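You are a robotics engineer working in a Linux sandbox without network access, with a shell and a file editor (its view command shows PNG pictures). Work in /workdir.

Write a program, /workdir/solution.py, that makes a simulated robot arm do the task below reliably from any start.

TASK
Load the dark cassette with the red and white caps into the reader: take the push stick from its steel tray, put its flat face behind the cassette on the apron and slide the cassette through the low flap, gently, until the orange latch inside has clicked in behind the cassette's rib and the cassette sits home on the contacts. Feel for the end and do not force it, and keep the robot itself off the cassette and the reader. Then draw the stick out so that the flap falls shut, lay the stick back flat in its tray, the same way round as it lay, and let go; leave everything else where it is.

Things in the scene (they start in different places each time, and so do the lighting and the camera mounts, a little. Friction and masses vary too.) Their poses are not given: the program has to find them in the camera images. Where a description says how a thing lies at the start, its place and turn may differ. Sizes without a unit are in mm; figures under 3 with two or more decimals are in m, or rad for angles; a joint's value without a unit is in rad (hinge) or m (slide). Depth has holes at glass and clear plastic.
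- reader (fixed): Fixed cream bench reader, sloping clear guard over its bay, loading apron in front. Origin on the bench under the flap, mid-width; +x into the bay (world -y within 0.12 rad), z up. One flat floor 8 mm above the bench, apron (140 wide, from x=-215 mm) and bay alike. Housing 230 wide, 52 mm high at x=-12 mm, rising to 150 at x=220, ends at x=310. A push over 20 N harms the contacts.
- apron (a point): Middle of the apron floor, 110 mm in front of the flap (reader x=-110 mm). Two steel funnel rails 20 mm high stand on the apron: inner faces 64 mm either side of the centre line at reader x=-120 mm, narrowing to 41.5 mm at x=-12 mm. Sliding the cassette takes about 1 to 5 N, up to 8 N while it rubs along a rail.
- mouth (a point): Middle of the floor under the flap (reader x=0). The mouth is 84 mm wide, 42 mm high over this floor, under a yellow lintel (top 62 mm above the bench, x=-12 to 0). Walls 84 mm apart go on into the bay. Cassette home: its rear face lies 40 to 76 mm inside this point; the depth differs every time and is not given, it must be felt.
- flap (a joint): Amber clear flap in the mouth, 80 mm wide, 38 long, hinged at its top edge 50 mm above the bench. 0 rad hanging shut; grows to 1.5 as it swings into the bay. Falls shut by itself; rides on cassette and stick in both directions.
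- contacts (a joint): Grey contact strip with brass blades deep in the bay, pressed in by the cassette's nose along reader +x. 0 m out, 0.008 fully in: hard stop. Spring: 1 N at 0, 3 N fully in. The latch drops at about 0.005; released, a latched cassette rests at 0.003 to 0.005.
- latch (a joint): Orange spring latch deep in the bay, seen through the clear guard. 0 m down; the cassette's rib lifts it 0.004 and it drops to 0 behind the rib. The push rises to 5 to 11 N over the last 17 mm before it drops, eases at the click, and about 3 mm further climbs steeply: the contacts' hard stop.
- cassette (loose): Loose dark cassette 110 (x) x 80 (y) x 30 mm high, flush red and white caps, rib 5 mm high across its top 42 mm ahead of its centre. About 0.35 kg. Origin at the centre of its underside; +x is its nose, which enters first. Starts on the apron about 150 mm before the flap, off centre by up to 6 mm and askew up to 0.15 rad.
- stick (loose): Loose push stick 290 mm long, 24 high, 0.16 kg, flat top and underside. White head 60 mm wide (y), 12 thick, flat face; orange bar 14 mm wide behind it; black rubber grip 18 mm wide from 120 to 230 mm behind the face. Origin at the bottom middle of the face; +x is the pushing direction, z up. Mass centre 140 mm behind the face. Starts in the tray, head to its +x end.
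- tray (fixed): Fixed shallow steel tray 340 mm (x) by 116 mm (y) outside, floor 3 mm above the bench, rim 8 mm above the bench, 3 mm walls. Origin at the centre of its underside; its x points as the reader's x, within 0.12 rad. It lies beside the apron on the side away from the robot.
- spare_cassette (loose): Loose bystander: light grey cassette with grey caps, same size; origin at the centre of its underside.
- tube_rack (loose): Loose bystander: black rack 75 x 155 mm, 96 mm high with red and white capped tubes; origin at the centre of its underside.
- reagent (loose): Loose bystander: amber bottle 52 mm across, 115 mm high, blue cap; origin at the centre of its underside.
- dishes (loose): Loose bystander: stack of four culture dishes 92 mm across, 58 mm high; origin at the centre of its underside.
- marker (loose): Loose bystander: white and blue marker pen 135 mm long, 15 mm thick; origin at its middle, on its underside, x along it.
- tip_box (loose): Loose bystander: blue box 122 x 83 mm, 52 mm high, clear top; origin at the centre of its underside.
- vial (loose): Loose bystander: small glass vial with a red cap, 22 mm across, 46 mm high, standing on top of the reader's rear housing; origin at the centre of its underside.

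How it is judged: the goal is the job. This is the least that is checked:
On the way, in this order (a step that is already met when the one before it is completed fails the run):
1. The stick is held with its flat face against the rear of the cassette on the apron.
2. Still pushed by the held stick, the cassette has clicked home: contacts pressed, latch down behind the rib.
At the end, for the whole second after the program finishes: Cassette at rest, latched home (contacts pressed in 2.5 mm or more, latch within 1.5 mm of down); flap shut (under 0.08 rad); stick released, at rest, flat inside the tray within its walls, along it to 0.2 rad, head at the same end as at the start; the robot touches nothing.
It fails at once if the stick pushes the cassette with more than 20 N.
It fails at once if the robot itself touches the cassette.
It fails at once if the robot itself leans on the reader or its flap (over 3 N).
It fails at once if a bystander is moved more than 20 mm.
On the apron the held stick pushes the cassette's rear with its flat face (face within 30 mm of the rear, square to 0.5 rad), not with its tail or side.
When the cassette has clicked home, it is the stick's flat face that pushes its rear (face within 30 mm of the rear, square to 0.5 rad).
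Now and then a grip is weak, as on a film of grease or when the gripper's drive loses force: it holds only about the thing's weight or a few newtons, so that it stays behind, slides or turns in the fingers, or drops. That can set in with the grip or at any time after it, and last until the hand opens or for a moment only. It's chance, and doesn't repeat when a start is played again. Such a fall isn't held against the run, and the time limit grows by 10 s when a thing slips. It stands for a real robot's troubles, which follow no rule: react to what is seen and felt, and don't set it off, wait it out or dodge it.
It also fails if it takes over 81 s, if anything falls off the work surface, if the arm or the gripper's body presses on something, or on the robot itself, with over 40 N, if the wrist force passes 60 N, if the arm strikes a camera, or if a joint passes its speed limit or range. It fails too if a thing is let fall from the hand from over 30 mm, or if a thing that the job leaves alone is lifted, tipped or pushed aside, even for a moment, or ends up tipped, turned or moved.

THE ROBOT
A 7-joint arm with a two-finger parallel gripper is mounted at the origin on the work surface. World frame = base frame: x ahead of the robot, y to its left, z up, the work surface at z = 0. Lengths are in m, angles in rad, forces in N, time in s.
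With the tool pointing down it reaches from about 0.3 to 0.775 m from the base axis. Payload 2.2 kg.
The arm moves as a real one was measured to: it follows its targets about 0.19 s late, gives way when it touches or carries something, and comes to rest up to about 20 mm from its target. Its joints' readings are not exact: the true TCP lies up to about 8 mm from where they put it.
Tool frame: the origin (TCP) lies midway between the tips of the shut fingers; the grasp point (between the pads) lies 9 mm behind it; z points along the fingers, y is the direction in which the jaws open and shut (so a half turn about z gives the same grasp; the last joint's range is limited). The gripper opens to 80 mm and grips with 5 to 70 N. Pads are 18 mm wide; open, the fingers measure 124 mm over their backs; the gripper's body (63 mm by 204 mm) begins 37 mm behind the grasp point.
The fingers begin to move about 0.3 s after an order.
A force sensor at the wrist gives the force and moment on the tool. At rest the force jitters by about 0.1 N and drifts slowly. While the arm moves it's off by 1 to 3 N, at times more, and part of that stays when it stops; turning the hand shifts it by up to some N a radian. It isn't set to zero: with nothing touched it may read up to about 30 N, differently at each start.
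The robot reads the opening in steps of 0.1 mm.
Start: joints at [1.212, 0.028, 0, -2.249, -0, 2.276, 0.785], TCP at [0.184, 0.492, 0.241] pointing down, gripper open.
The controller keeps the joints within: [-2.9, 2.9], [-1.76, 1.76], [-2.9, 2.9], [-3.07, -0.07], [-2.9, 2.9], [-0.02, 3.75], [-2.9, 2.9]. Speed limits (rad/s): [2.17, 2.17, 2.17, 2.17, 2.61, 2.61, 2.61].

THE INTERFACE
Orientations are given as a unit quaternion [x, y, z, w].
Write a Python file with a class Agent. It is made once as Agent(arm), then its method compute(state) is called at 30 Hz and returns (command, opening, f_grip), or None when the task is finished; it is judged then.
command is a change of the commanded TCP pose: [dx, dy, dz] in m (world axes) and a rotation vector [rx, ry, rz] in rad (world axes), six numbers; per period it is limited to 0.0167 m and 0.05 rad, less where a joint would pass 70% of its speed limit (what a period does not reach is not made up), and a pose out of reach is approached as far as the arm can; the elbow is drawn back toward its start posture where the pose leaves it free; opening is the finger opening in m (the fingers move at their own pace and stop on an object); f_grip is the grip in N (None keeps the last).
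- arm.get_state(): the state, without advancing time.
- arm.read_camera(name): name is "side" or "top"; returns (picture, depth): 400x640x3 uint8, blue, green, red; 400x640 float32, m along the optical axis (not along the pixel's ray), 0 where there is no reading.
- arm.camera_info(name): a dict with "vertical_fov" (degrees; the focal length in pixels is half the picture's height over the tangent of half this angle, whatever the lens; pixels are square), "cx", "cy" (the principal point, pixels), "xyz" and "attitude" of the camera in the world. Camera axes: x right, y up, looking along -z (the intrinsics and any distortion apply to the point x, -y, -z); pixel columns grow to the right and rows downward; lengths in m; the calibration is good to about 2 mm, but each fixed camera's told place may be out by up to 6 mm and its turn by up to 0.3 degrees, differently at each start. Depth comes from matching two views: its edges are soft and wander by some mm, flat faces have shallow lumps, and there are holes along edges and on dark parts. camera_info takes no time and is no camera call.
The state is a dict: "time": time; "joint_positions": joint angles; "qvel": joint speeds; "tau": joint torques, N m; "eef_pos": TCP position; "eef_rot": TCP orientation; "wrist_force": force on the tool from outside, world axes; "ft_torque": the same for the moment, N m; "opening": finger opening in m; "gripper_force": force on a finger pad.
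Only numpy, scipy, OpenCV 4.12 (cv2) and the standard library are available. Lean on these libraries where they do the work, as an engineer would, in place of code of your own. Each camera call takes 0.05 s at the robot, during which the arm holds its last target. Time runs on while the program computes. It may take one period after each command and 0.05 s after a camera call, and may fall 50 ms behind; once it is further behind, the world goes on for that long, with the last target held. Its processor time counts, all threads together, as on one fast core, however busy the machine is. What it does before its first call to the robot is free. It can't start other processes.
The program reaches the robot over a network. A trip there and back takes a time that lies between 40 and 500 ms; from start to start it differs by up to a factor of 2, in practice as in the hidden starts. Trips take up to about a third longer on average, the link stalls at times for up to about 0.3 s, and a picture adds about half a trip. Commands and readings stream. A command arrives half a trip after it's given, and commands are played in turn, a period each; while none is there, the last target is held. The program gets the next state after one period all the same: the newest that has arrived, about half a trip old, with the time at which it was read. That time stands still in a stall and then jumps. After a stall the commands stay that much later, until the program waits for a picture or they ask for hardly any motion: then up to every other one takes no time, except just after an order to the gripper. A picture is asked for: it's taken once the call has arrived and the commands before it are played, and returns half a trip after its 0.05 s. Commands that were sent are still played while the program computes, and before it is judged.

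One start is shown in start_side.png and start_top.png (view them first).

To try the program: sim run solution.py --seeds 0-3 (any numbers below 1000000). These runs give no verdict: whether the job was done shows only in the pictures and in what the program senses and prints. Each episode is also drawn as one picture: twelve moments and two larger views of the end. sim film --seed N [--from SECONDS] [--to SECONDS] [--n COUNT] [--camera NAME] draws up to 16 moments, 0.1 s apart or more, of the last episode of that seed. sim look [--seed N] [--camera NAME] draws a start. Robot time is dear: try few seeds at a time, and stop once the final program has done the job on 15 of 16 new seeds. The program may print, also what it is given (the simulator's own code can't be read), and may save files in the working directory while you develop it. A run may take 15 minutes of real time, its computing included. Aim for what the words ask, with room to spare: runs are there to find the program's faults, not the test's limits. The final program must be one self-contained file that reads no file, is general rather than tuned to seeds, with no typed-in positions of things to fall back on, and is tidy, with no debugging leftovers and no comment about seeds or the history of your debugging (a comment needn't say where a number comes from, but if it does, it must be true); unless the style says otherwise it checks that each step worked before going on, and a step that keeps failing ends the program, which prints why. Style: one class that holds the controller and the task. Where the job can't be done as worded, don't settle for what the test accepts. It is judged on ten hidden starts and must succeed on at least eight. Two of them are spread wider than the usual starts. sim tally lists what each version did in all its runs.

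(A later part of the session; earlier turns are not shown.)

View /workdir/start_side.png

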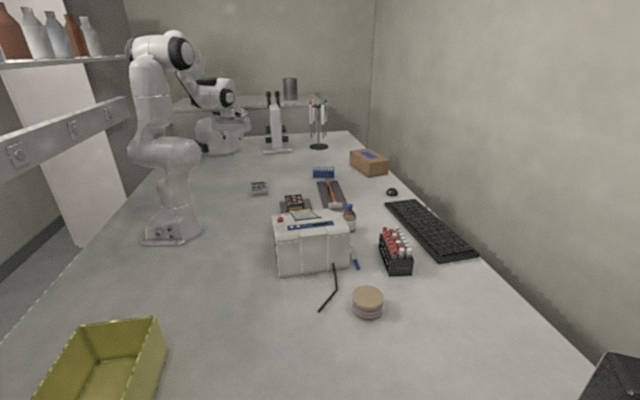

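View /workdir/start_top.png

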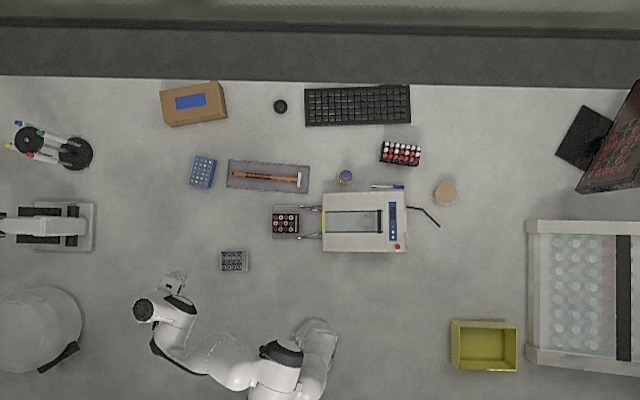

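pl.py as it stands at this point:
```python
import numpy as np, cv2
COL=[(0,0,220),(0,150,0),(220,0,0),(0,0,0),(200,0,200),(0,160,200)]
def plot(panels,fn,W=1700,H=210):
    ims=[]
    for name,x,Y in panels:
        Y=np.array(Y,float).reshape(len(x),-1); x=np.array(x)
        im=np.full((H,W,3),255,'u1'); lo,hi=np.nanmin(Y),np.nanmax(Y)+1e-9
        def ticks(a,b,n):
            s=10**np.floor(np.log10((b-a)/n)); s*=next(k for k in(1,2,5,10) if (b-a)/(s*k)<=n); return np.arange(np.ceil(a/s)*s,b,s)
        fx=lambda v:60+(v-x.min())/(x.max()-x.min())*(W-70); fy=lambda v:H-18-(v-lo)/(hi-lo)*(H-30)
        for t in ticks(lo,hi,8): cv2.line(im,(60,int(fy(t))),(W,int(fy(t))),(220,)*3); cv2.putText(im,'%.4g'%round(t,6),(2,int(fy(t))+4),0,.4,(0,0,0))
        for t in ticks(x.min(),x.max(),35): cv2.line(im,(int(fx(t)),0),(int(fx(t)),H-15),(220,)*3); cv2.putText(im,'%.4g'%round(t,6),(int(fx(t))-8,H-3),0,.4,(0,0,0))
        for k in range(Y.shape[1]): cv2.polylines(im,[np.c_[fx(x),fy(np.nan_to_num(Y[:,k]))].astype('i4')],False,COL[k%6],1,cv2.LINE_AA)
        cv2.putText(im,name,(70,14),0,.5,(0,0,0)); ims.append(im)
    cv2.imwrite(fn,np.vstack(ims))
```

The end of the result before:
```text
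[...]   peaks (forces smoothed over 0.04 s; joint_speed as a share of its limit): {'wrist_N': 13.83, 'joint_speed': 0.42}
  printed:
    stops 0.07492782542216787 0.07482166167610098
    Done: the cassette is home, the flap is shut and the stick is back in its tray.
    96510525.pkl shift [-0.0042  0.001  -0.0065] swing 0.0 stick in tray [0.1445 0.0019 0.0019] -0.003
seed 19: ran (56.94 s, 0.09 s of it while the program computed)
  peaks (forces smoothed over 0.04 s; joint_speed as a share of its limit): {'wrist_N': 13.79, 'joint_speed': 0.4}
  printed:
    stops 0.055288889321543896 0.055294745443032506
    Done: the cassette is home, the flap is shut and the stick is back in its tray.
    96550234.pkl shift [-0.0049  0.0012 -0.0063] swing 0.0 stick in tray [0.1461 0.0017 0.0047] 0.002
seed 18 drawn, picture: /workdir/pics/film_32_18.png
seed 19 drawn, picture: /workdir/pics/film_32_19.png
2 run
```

```bash
cd /workdir; python3 - <<'E'
from pl import *; import pickle
P=[]
for k in('96510525','96550234'):
    L=pickle.load(open('data/r_%s.pkl'%k,'rb'))['log']; m=np.nanmax([l['loc'][0] for l in L])
    segs=[];prev=''
    for l in L:
        if l['ph']=='push_home/push':
            if prev!=l['ph']: segs.append([])
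            segs[-1].append(((l['loc'][0]-m)*1e3,min(-l['F'][0],7)))
        prev=l['ph']
    for i,s in enumerate(segs):
        s=np.array([(-26,0)]+[x for x in s if x[0]>-26]); P.append((k+' push %d: N against mm before stop'%(i+1),s[:,0],s[:,1]))
plot(P,'a.png',W=1300)
E
cat solution.py
```

View /workdir/a.png

```text
"""Load the cassette into the reader with the push stick, then lay the stick back in its tray.

The top camera finds the things and checks the stick in the hand; the wrist force finds the end
of the push. Whenever a step goes wrong, the stick is laid down, found again and gripped afresh.
Lengths are in m, angles in rad, forces in N, times in s.
"""
import itertools
from collections import deque, namedtuple

import cv2
import numpy as np
from scipy import ndimage, optimize, spatial
from scipy.spatial.transform import Rotation

DT = 1 / 30
HAND_DOWN = Rotation.from_euler("y", np.pi)     # the tool frame in the frame of the stick it holds

# Sizes from the task's description
APRON_Z, APRON_START = 0.008, -0.215
TRAY_Z, RIM_Z, RAIL_Z, CASSETTE_TOP, LINTEL_Z = 0.003, 0.008, 0.028, 0.038, 0.062
STICK_LENGTH, STICK_HEIGHT, HEAD_THICKNESS, MASS_CENTRE = 0.290, 0.024, 0.012, 0.140
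BAR_WIDTH, GRIP_WIDTH = 0.014, 0.018
HOME_MIN, HOME_MAX = 0.040, 0.076

# How things look from above
ORANGE_LENGTH = 0.273       # the part of the bar that shows as orange
LATCH_TO_CASSETTE = 0.048   # middle of the latch to the middle of a latched cassette

# How the job is done
GRIP_DISTANCES = (0.160, 0.180, 0.200, 0.215)   # face to fingers, the best first
TIP_HEIGHT = 0.007          # fingertips above the stick's underside
GRIP_FORCE, LOOSE_GRIP_FORCE = 60.0, 12.0
WIDE_OPENING, NARROW_OPENING = 0.058, 0.040
CARRY_Z = 0.070             # underside of the stick, clear of cassette, lintel and tip box
CLEAR_OF_MOUTH = -0.050     # depth of the face at which the stick may be lifted
PUSH_LIMIT = 14.0           # the push dies away as its force nears this
STOP_FORCE = 11.8           # more than the latch needs: only a hard stop holds this
MAX_GRIPS = 5

Pose = namedtuple("Pose", "p R")


class Trouble(Exception):
    """A step did not work out."""


class Agent:
    """Controller and task. The task is a generator that yields once per control period."""

    def __init__(self, arm):
        self.arm = arm
        self.task = self.run()
        self.state = None
        self.bench_colour = None
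        self.opening, self.grip_force = WIDE_OPENING, GRIP_FORCE
        self.forces = deque(maxlen=8)
        self.force_zero = np.zeros(3)
        self.shift = np.zeros(3)    # a place in the scene, less the arm's reading of that place
        self.height_probed = False
        self.in_hand = None         # the stick's frame in the tool frame while it is held
        self.held_opening = 0.0
        self.last_firm = 0.0        # when the pads last pressed as they should
        self.soft_axis = None       # direction in which the arm is left to give way
        self.swing = 0.0
        self.loaded = False

    # ------------------------------------------------------------------ controller

    def compute(self, state):
        self.fresh = self.state is None or state["time"] > self.state["time"]
        self.hand = Pose(np.array(state["eef_pos"]), Rotation.from_quat(state["eef_rot"]))
        if self.state is None:
            self.target = self.sent = self.expected = self.hand
            self.targets = deque([self.hand], maxlen=7)
            self.trim_p, self.trim_r = np.zeros(3), np.zeros(3)
        self.state = state
        if self.fresh:
            self.forces.append(np.array(state["wrist_force"]))
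        if state["gripper_force"] > 0.8 * GRIP_FORCE:
            self.last_firm = state["time"]
        try:
            next(self.task)
        except StopIteration:
            return None
        self.update_trim()
        step = self.limited(self.target.p + self.trim_p - self.sent.p, 0.015)
        turn = Rotation.from_rotvec(self.trim_r) * self.target.R * self.sent.R.inv()
        turn = self.limited(turn.as_rotvec(), 0.04)
        self.sent = Pose(self.sent.p + step, Rotation.from_rotvec(turn) * self.sent.R)
        return np.r_[step, turn], self.opening, self.grip_force

    def update_trim(self):
        """Integrate away friction and sag, against a model of how late the arm follows."""
        self.targets.append(self.target)
        before, self.expected = self.expected, self.between(self.expected, self.targets[0], DT / 0.22)
        if not self.fresh:
            return
        error_p, error_r = self.errors(self.expected)
        gain = 1.3 * DT
        if self.soft_axis is None:
            speed = np.linalg.norm(self.expected.p - before.p) / DT
            gain /= 1 + (speed / 0.06) ** 2
        else:
            error_p -= self.soft_axis * (error_p @ self.soft_axis)
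        force = self.force()
        error_p[(force * error_p < 0) & (np.abs(force) > 3)] = 0    # never wind up against a contact
        self.trim_p = self.limited(self.trim_p + gain * error_p, 0.025)
        self.trim_r = self.limited(self.trim_r + gain * error_r, 0.10)

    def errors(self, wanted):
        """Position error (at the stick's face if it is held) and rotation error of the hand."""
        lever = np.zeros(3) if self.in_hand is None else self.in_hand.p
        return (self.to_world(wanted, lever) - self.to_world(self.hand, lever),
                (wanted.R * self.hand.R.inv()).as_rotvec())

    def retarget(self, target):
        """Change the target at once, without the trim working on toward the old one."""
        self.target = self.expected = target
        self.targets = deque([target], maxlen=self.targets.maxlen)

    def force(self):
        return np.mean(list(self.forces)[-3:], axis=0) - self.force_zero

    def zero_force(self):
        self.force_zero = np.mean(self.forces, axis=0)

    def stick_now(self):
        """Where the arm's readings put the held stick."""
        return Pose(self.to_world(self.hand, self.in_hand.p) + self.shift, self.hand.R * self.in_hand.R)

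    def depth_now(self):
        """How far the held stick's face is beyond the mouth."""
        return self.to_local(self.reader, self.stick_now().p)[0]

    def hand_for(self, stick):
        """The hand pose that puts the held stick at `stick`."""
        R = stick.R * self.in_hand.R.inv()
        return Pose(stick.p - self.shift - R.apply(self.in_hand.p), R)

    # ------------------------------------------------------------------ motions

    def tick(self):
        """Let one period pass, watching that a held stick is still held by its rubber grip."""
        yield
        if self.state["opening"] < self.held_opening - 0.002:
            raise Trouble("the stick slipped in the fingers")

    def wait(self, seconds):
        for _ in range(round(seconds / DT)):
            yield from self.tick()

    def move(self, goal, speed=0.15, via=None, force_limit=10.0):
        """Move the hand smoothly, curving toward the point `via`; an unexpected force stops it."""
        start = self.target
        bow = np.zeros(3) if via is None else via - (start.p + goal.p) / 2
        length = np.linalg.norm(goal.p - start.p) + np.linalg.norm(bow) / 2
        steps = round(max(length / speed, (goal.R * start.R.inv()).magnitude() / 0.5, 0.4) / DT)
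        self.zero_force()
        for i in range(1, steps + 1):
            share = (1 - np.cos(np.pi * i / steps)) / 2
            straight = self.between(start, goal, share)
            self.target = Pose(straight.p + 2 * share * (1 - share) * bow, straight.R)
            yield from self.tick()
            if np.linalg.norm(self.force()) > force_limit:
                self.retarget(self.hand)
                raise Trouble("the hand or the stick bumped into something")

    def settle(self, tolerance=0.003, timeout=1.5):
        """Wait until the arm has come to rest near its target."""
        yield from self.wait(0.5)
        for _ in range(round(timeout / DT)):
            error_p, error_r = self.errors(self.target)
            if np.linalg.norm(error_p) < tolerance and np.linalg.norm(error_r) < 0.02:
                return
            yield from self.tick()

    def lower(self, z, touch, slow_below=-np.inf):
        """Lower the hand to height z. Returns True if something underneath stopped it."""
        waited = 0.0
        while waited < 0.5:
            speed = 0.012 if self.target.p[2] < slow_below else 0.035
            self.target = self.at_height(self.target, max(z, self.target.p[2] - speed * DT * self.fresh))
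            waited += DT * (self.target.p[2] <= z)
            yield from self.tick()
            if self.force()[2] > touch:
                self.retarget(self.at_height(self.target, self.hand.p[2]))
                return True
        return False

    def set_fingers(self, opening):
        """Order an opening and wait until the fingers stand still."""
        self.opening = opening
        yield from self.wait(0.7)
        readings = deque(maxlen=5)
        for _ in range(round(1.5 / DT)):
            if self.fresh:
                readings.append(self.state["opening"])
            arrived = self.state["gripper_force"] > 1 if opening == 0 else self.state["opening"] > opening - 0.002
            if arrived and len(readings) == 5 and np.ptp(readings) < 0.0003:
                return
            yield from self.tick()

    # ------------------------------------------------------------------ task

    def run(self):
        try:
            self.survey()
            for grips in itertools.count():
                stick, lies_as_modelled = self.resting_pose(self.find_stick())
                if self.loaded and self.in_tray(stick, margin=0.003):
                    if self.flap_tint() > self.shut_flap_tint + 0.03:
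                        raise Trouble("the stick is back in its tray, but the flap has not fallen shut")
                    print("Done: the cassette is home, the flap is shut and the stick is back in its tray.")
                    return
                if grips == MAX_GRIPS:
                    raise Trouble(f"the job is still not done after {grips} grips, for the reasons above")
                if grips:
                    print("Gripping the stick again to", "put it away." if self.loaded else "load the cassette.")
                try:
                    yield from self.pick(stick)
                    # A stick picked off an unknown support is first laid flat in the tray.
                    if lies_as_modelled and not self.loaded:
                        yield from self.line_up()
                        yield from self.push_home()
                    yield from self.carry_to_tray()
                except Trouble as trouble:
                    print(f"At {self.state['time']:.1f} s, {trouble}.")
                yield from self.let_go()
                yield from self.stand_aside()
        except Trouble as trouble:
            print(f"Stopped: {trouble}.")

    def survey(self):
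        self.look(3)
        self.reader = self.find_reader()
        self.cassette = self.find_cassette()
        if self.cassette is None:
            raise Trouble("the cassette is not on the apron")
        self.caps = self.cap_pattern(self.cassette, (-0.050, 0.015), 0.030)
        self.housing = self.find_housing()
        self.latch_x = self.find_latch()
        self.shut_flap_tint = self.flap_tint()
        self.tray = self.find_tray(self.find_stick())
        self.obstacles = self.find_obstacles()

    def pick(self, stick):
        """Take the stick by its rubber grip, the jaws square to it."""
        self.opening = WIDE_OPENING if self.in_tray(stick) else NARROW_OPENING
        self.grip_force = GRIP_FORCE
        tips = self.plan_grip(stick)
        grasp = Pose(tips - self.shift, stick.R * HAND_DOWN)
        yield from self.move(self.at_height(grasp, 0.10), speed=0.22)
        yield from self.move(self.at_height(grasp, grasp.p[2] + 0.032), speed=0.10)
        yield from self.settle(0.004)
        self.zero_force()
        if not self.height_probed and self.in_tray(stick):
            yield from self.probe_tray_floor()
            yield from self.move(Pose(tips - self.shift, grasp.R))
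        elif (yield from self.lower(grasp.p[2], 2.0, slow_below=grasp.p[2] + 0.006)):
            raise Trouble("a finger came down on something beside the stick")
        yield from self.settle(0.002, 0.7)
        yield from self.set_fingers(0.0)
        if abs(self.state["opening"] - GRIP_WIDTH) > 0.003:
            raise Trouble(f"the fingers shut to {self.state['opening'] * 1000:.0f} mm, not on the rubber grip")
        self.held_opening = self.state["opening"]
        self.height_probed = True
        # The jaws centre and square the stick; its height, pitch and place along itself stay as they were.
        across = self.hand.R.apply([0, 1, 0])
        R = self.pose(stick.p, np.arctan2(-across[0], across[1]), self.pitch(stick)).R
        face = R.inv().apply(stick.p - self.shift - self.hand.p) * [1, 0, 1]
        relative = self.hand.R.inv() * R
        self.in_hand = Pose(relative.apply(face), relative)

    def probe_tray_floor(self):
        """Touch the tray's floor lightly with the open fingers to correct the arm's height reading."""
        if (yield from self.lower(TRAY_Z + 0.017, 2.0)):
            raise Trouble("a finger came down on the stick")
        self.opening = NARROW_OPENING    # clear of the rim
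        if not (yield from self.lower(TRAY_Z - 0.014, 2.0, slow_below=np.inf)):
            raise Trouble("the fingers did not meet the tray's floor")
        self.shift[2] = TRAY_Z - self.hand.p[2]

    def check_grip_force(self):
        if self.state["time"] - self.last_firm > 0.5:
            raise Trouble("the grip has gone weak")

    def check_stick(self):
        """See that the held stick is where the hand should have it, and refine `shift`."""
        self.check_grip_force()
        self.look(2)
        yield from self.tick()
        stick = self.stick_now()
        trace = self.trace_bar(stick, -0.080, 0.04)
        if trace is None:
            raise Trouble("the stick is not seen ahead of the hand")
        line, _, front = trace
        slid, aside = front + HEAD_THICKNESS, np.median(line[:, 1])
        head = self.grid([slid - HEAD_THICKNESS / 2], aside + np.linspace(-0.022, 0.022, 40), STICK_HEIGHT)[0]
        tops = np.r_[self.crest(stick, line[-40:], [0, 0.008, 0]), self.crest(stick, head, [0.008, 0, 0])]
        risen = np.nanpercentile(tops, 80) if np.isfinite(tops).any() else 0.0
        if abs(slid) > 0.012 or abs(risen) > 0.011:
            raise Trouble(f"the stick's head has moved {slid * 1000:.0f} mm ahead and {risen * 1000:.0f} mm up "
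                          "in the hand")
        self.shift[:2] += stick.R.apply([slid, aside, 0])[:2]

    def lift(self):
        stick = self.stick_now()
        yield from self.move(self.hand_for(self.pose([*stick.p[:2], CARRY_Z], self.yaw(stick))), speed=0.08)
        yield from self.wait(0.5)
        yield from self.check_stick()

    def line_up(self):
        """Bring the face behind the cassette, on the centre line, just above the apron's floor."""
        if self.in_lane(self.stick_now()):
            start = self.depth_now() - 0.008
            self.swing = self.plan_swing(start)
< truncated lines 317-536 >
...ps, stick.R), fingers)
            extra = max(0.0, self.keep_off_height(under).max() + 0.006 - tips[2])
            if extra < 0.008:
                return tips + [0, 0, extra]
        raise Trouble("the fingers have no room beside the stick")

    # ------------------------------------------------------------------ geometry

    @staticmethod
    def pose(p, yaw, pitch=0.0):
        """Pose whose x axis points along `yaw` and climbs by `pitch`."""
        return Pose(np.array(p, float), Rotation.from_euler("ZY", [yaw, -pitch]))

    @staticmethod
    def yaw(pose):
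        x = pose.R.apply([1, 0, 0])
        return np.arctan2(x[1], x[0])

    @staticmethod
    def pitch(pose):
        return np.arcsin(pose.R.apply([1, 0, 0])[2])

    @staticmethod
    def to_world(pose, points):
        return np.asarray(points) @ pose.R.as_matrix().T + pose.p

    @staticmethod
    def to_local(pose, points):
        return (np.asarray(points) - pose.p) @ pose.R.as_matrix()

    @staticmethod
    def at_height(pose, z):
        return Pose(np.r_[pose.p[:2], z], pose.R)

    @staticmethod
    def between(a, b, share):
        return Pose(a.p + share * (b.p - a.p), Rotation.from_rotvec(share * (b.R * a.R.inv()).as_rotvec()) * a.R)

    @staticmethod
    def limited(vector, limit):
        return vector * min(1.0, limit / max(np.linalg.norm(vector), 1e-12))

    @staticmethod
    def grid(xs, ys, z):
        x, y = np.meshgrid(xs, ys, indexing="ij")
        return np.stack([x, y, np.full_like(x, z)], -1)

    # ------------------------------------------------------------------ camera

    def look(self, frames=1):
        """Average some top pictures into colour maps and a map of heights (NaN in holes)."""
        shots = [self.arm.read_camera("top") for _ in range(frames)]
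        colour = sum(picture.astype(np.float32) for picture, _ in shots) / frames
        readings = sum((depth > 0).astype(np.float32) for _, depth in shots)
        self.depth = sum(depth for _, depth in shots) / np.where(readings > 0, readings, np.nan)
        if self.bench_colour is None:
            self.level_camera(colour)
        self.height = self.cam_p[2] + self.rays[..., 2] * self.depth
        blue, green, red = cv2.split(colour / self.bench_colour)
        self.bright = (blue + green + red) / 3
        self.redness, self.yellowness = red - green, green - blue

    def level_camera(self, colour):
        """Correct the camera's told tilt and height so that the bench lies at z = 0."""
        info = self.arm.camera_info("top")
        rows, cols = self.depth.shape
        self.focal = rows / 2 / np.tan(np.radians(info["vertical_fov"]) / 2)
        self.centre = np.array([info["cx"], info["cy"]])
        self.cam_p = np.array(info["xyz"], float)
        told = Rotation.from_quat(info["attitude"])
        v, u = np.mgrid[:rows, :cols]
        rays = np.stack([u - info["cx"], info["cy"] - v, np.full(u.shape, -self.focal)], -1) / self.focal
        cloud = told.apply((rays * self.depth[..., None])[::3, ::3].reshape(-1, 3))
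        near = np.linalg.norm(cloud[:, :2], axis=1) < 0.7
        design = np.c_[cloud[:, :2], np.ones(len(cloud))]
        plane = np.array([0.0, 0.0, -self.cam_p[2]])
        for band in (0.025, 0.012, 0.008, 0.008):
            bench = near & (np.abs(cloud[:, 2] - design @ plane) < band)
            plane = np.linalg.lstsq(design[bench], cloud[bench, 2], rcond=None)[0]
        self.cam_R = (Rotation.from_rotvec([-plane[1], plane[0], 0]) * told).as_matrix()
        self.cam_p[2] = -plane[2]
        self.rays = (rays @ self.cam_R.T).astype(np.float32)
        self.bench_colour = np.median(colour[::3, ::3].reshape(-1, 3)[bench], axis=0)

    def on_plane(self, pixels, z):
        """World points that the pixels (a mask or index pair) show, if they lie at height z."""
        rays = self.rays[pixels].astype(float)
        return self.cam_p + rays * ((z - self.cam_p[2]) / rays[:, 2])[:, None]

    def sample(self, image, pose, points):
        """Values of an image at points given in the frame `pose`."""
        q = (self.to_world(pose, points) - self.cam_p) @ self.cam_R
        u = self.centre[0] - self.focal * q[..., 0] / q[..., 2]
        v = self.centre[1] + self.focal * q[..., 1] / q[..., 2]
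        return ndimage.map_coordinates(image, [v, u], order=1, mode="nearest")

    def blobs(self, mask, z, min_pixels):
        """Yield (middle, direction, length, width) of each patch of the mask, taken at height z."""
        labels, _ = ndimage.label(mask, np.ones((3, 3)))
        for index, box in enumerate(ndimage.find_objects(labels), 1):
            rows, cols = np.nonzero(labels[box] == index)
            if len(rows) < min_pixels:
                continue
            points = self.on_plane((rows + box[0].start, cols + box[1].start), z)
            middle = points.mean(axis=0)
            axes = np.linalg.eigh(np.cov(points[:, :2].T))[1][:, ::-1]
            length, width = np.ptp(points[:, :2] @ axes, axis=0)
            yield middle, np.arctan2(axes[1, 0], axes[0, 0]), length, width

    def best_fit(self, score, guess, reach, steps):
        """Shift and turn a level pose to the highest score: a coarse search, then a polish."""
        yaw = self.yaw(guess)

        def moved(d):
            return self.pose(self.to_world(guess, [d[0], d[1], 0]), yaw + d[2])

        def cost(d):
            return -score(moved(d))

        ranges = [slice(-r, r, n * 1j) for r, n in zip(reach, steps)]
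        start = optimize.brute(cost, ranges, finish=None)
        simplex = start + np.vstack([np.zeros(3), np.diag([0.003, 0.003, 0.02])])
        fit = optimize.minimize(cost, start, method="Nelder-Mead",
                                options={"initial_simplex": simplex, "xatol": 3e-4, "fatol": 1})
        return moved(fit.x), -fit.fun

    # ------------------------------------------------------------------ finding things

    def find_reader(self):
        """The reader's frame, from the yellow lintel and the dark edges of the guard behind it."""
        yellow = (self.yellowness > 0.10) & (self.redness < 0.6 * self.yellowness)
        guard = self.grid(np.linspace(0.02, 0.18, 9), [-0.025, 0.0, 0.025], 0.09)
        lintels = []
        for middle, across, length, width in self.blobs(yellow, LINTEL_Z, 25):
            if 0.06 < length < 0.12 and width < 0.035:
                inward = -np.pi / 2 + (across + np.pi / 2) % np.pi - np.pi / 2
                guess = self.pose(middle * [1, 1, 0], inward)
                lintels.append((np.isnan(self.sample(self.height, guess, guard)).mean(), guess))
        clear, guess = max(lintels, key=lambda item: item[0], default=(0, None))
        if clear < 0.5:
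            raise Trouble("the reader's lintel and guard are not in the picture")

        edges = self.grid(np.linspace(0.015, 0.195, 30), [-0.0395, 0.0395], 0.0)
        edges[..., 2] = np.interp(edges[..., 0], [-0.012, 0.220], [0.056, 0.154])
        lintel = self.grid([-0.010, -0.006, -0.002], np.linspace(-0.03, 0.03, 9), LINTEL_Z)
        dark = -cv2.GaussianBlur(self.bright, (0, 0), 0.7)
        yellow = cv2.GaussianBlur(self.yellowness, (0, 0), 0.7)

        def score(pose):
            return self.sample(dark, pose, edges).mean() + self.sample(yellow, pose, lintel).mean()

        guess = self.pose(self.to_world(guess, [0.006, 0, 0]), self.yaw(guess))
        return self.best_fit(score, guess, (0.002, 0.006, 0.12), (2, 5, 11))[0]

    def find_cassette(self):
        """The cassette's frame while it stands clear of the mouth on the apron, else None."""
        area = self.grid(np.arange(-0.27, -0.02, 0.004), np.arange(-0.08, 0.08, 0.004), CASSETTE_TOP)
        caps = ((self.sample(self.redness, self.reader, area) > 0.10)
                & (self.sample(self.yellowness, self.reader, area) < 0.04))
        if caps.sum() < 15:
            return None
        guess = self.pose(self.to_world(self.reader, (area[caps].mean(axis=0) + [0.01, 0, 0]) * [1, 1, 0]),
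                          self.yaw(self.reader))
        inside, outside = (self.outline(0.055 + d, 0.040 + d, CASSETTE_TOP) for d in (-0.003, 0.003))
        raised = np.clip(np.nan_to_num(self.height, nan=0.025), 0.012, CASSETTE_TOP) / 0.03
        solid = cv2.GaussianBlur(raised - np.clip(self.bright, 0, 0.5), (0, 0), 0.7)

        def score(pose):
            return np.mean(self.sample(solid, pose, inside) - self.sample(solid, pose, outside))

        cassette, contrast = self.best_fit(score, guess, (0.012, 0.006, 0.24), (5, 3, 5))
        return cassette if contrast > 0.15 else None

    def outline(self, half_length, half_width, z):
        """Points along the four sides of a rectangle."""
        along = np.linspace(-0.85, 0.85, 20)
        return np.vstack([self.grid(along * half_length, [-half_width, half_width], z).reshape(-1, 3),
                          self.grid([-half_length, half_length], along * half_width, z).reshape(-1, 3)])

    def find_tray(self, stick):
        """The tray's frame, from the sharp outline of its rim round the stick."""
        rim = self.outline(0.169, 0.057, RIM_Z)
        slope = np.hypot(*np.gradient(self.bright))
        edge = cv2.GaussianBlur(np.minimum(slope, 0.15), (0, 0), 1.0)
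        middle = self.to_world(stick, [-STICK_LENGTH / 2, 0, 0]) * [1, 1, 0]
        return self.best_fit(lambda pose: self.sample(edge, pose, rim).mean(),
                             self.pose(middle, self.yaw(stick)), (0.02, 0.02, 0.1), (6, 7, 5))[0]

    def find_latch(self):
        """Reader x of the middle of the orange latch, seen through the guard of the empty bay."""
        xs = np.arange(0.09, 0.225, 0.001)
        red = self.sample(self.redness, self.reader, self.grid(xs, [-0.006, 0, 0.006], 0.045)).mean(axis=1)
        weight = np.maximum(red - (red.max() + red.min()) / 2, 0)
        return weight @ xs / weight.sum()

    def cap_pattern(self, pose, x_range, half_width):
        """A patch of the picture at the height of the caps, straightened to the frame `pose`."""
        area = self.grid(np.arange(*x_range, 0.001), np.arange(-half_width, half_width, 0.001), CASSETTE_TOP)
        return self.sample(self.bright, pose, area).astype(np.float32)

    def cassette_is_home(self):
        """Whether the cassette's caps show through the guard where the latch would hold them."""
        middle = self.latch_x - LATCH_TO_CASSETTE
        bay = self.cap_pattern(self.reader, (middle - 0.059, middle + 0.024), 0.035)
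        return cv2.matchTemplate(bay, self.caps, cv2.TM_CCOEFF_NORMED).max() > 0.45

    def flap_tint(self):
        """Redness just inside the mouth, where the amber flap shows when it is swung open."""
        area = self.grid([0.008, 0.014, 0.020], np.linspace(-0.03, 0.03, 9), 0.045)
        return self.sample(self.redness, self.reader, area).mean()

    def find_obstacles(self):
        """A search tree of the places behind the apron where something stands."""
        clear_tops = ndimage.binary_opening(np.isnan(self.height), np.ones((5, 5)))
        heights = np.where(clear_tops, 0.052, cv2.medianBlur(np.nan_to_num(self.height).astype(np.float32), 3))
        standing = (heights > 0.016) & (heights < 0.16)
        points = self.on_plane(standing, heights[standing])
        x, y, _ = self.to_local(self.reader, points).T
        behind_apron = (x < -0.25) & (x > -0.62) & (np.abs(y) < 0.10)
        return spatial.KDTree(points[behind_apron, :2])

    def find_housing(self):
        """The pixels that show the reader's housing, whose flap and latch look like the stick."""
        everywhere = np.ones(self.depth.shape, bool)
        x, y, _ = self.to_local(self.reader, self.on_plane(everywhere, LINTEL_Z)).T
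        return ((x > -0.014) & (x < 0.31) & (np.abs(y) < 0.06)).reshape(self.depth.shape)

    def orangeness(self):
        orange = (self.redness > 0.05) & (self.yellowness > 0.15 * self.redness) & ~self.housing
        return np.where(orange, self.redness + self.yellowness, 0.0)

    def trace_bar(self, guess, start, end, reach=0.03):
        """Follow the orange bar along the x axis of `guess`, from `start` to `end`.

        Returns its centre line (points at the top of the stick, in that frame) and the x of
        the two ends of its longest visible stretch; None if it is not there.
        """
        xs, ys = np.arange(start, end, 0.001), np.arange(-reach, reach + 0.0005, 0.001)
        orange = self.sample(self.orangeness(), guess, self.grid(xs, ys, STICK_HEIGHT))
        peak = ndimage.uniform_filter1d(orange, 9, axis=1).max(axis=1)
        if np.sum(peak > 0.12) < 30:
            return None
        runs, _ = ndimage.label(ndimage.binary_closing(peak > 0.45 * np.median(peak[peak > 0.12]), np.ones(7)))
        rows = np.flatnonzero(runs == 1 + np.argmax(np.bincount(runs)[1:]))
        if len(rows) < 35:
            return None
        weight = np.maximum(orange[rows] - 0.4 * peak[rows, None], 0) + 1e-9
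        line = np.c_[xs[rows], weight @ ys / weight.sum(axis=1), np.full(len(rows), STICK_HEIGHT)]
        return line[10:-10], xs[rows[0]], xs[rows[-1]]

    def crest(self, frame, points, across):
        """Height of a narrow part of the stick above `frame`: its depth wanders, so search `across`."""
        nearby = points + np.linspace(-1, 1, 11)[:, None, None] * across
        tops = np.fmax.reduce(self.sample(self.height, frame, nearby))
        return tops - self.to_world(frame, points)[:, 2]

    def find_stick(self):
        """The frame of the stick as it lies, seen whole or with its head inside the reader."""
        bars = [(length, middle, direction) for middle, direction, length, width
                in self.blobs(self.orangeness() > 0.12, TRAY_Z + STICK_HEIGHT, 60)
                if 0.15 < length < 0.31 and width < 0.04 and np.linalg.norm(middle - self.reader.p) < 0.7]
        if not bars:
            raise Trouble("the stick is not in the picture")
        _, middle, direction = max(bars, key=lambda bar: bar[0])
        if np.cos(direction - self.yaw(self.reader)) < 0:
            direction += np.pi
        frame = self.pose([*middle[:2], TRAY_Z], direction)
        for _ in range(2):
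            trace = self.trace_bar(frame, -0.18, 0.18, 0.018)
            if trace is None:
                raise Trouble("the stick's bar is not clear in the picture")
            line, tail, front = trace
            heights = self.crest(frame, line, [0, 0.005, 0])
            seen = np.isfinite(heights)
            if seen.sum() < 30:
                raise Trouble("the stick has no depth in the picture")
            climb, z = np.polyfit(line[seen, 0], heights[seen], 1)
            turn, y = np.polyfit(line[:, 0], line[:, 1], 1)
            frame = self.pose(self.to_world(frame, [0, y, z]), self.yaw(frame) + turn, self.pitch(frame) + climb)
        whole = abs(front - tail - ORANGE_LENGTH) < 0.008
        face = (front if whole else tail + ORANGE_LENGTH) + HEAD_THICKNESS
        return Pose(self.to_world(frame, [face, 0, 0]), frame.R)
```

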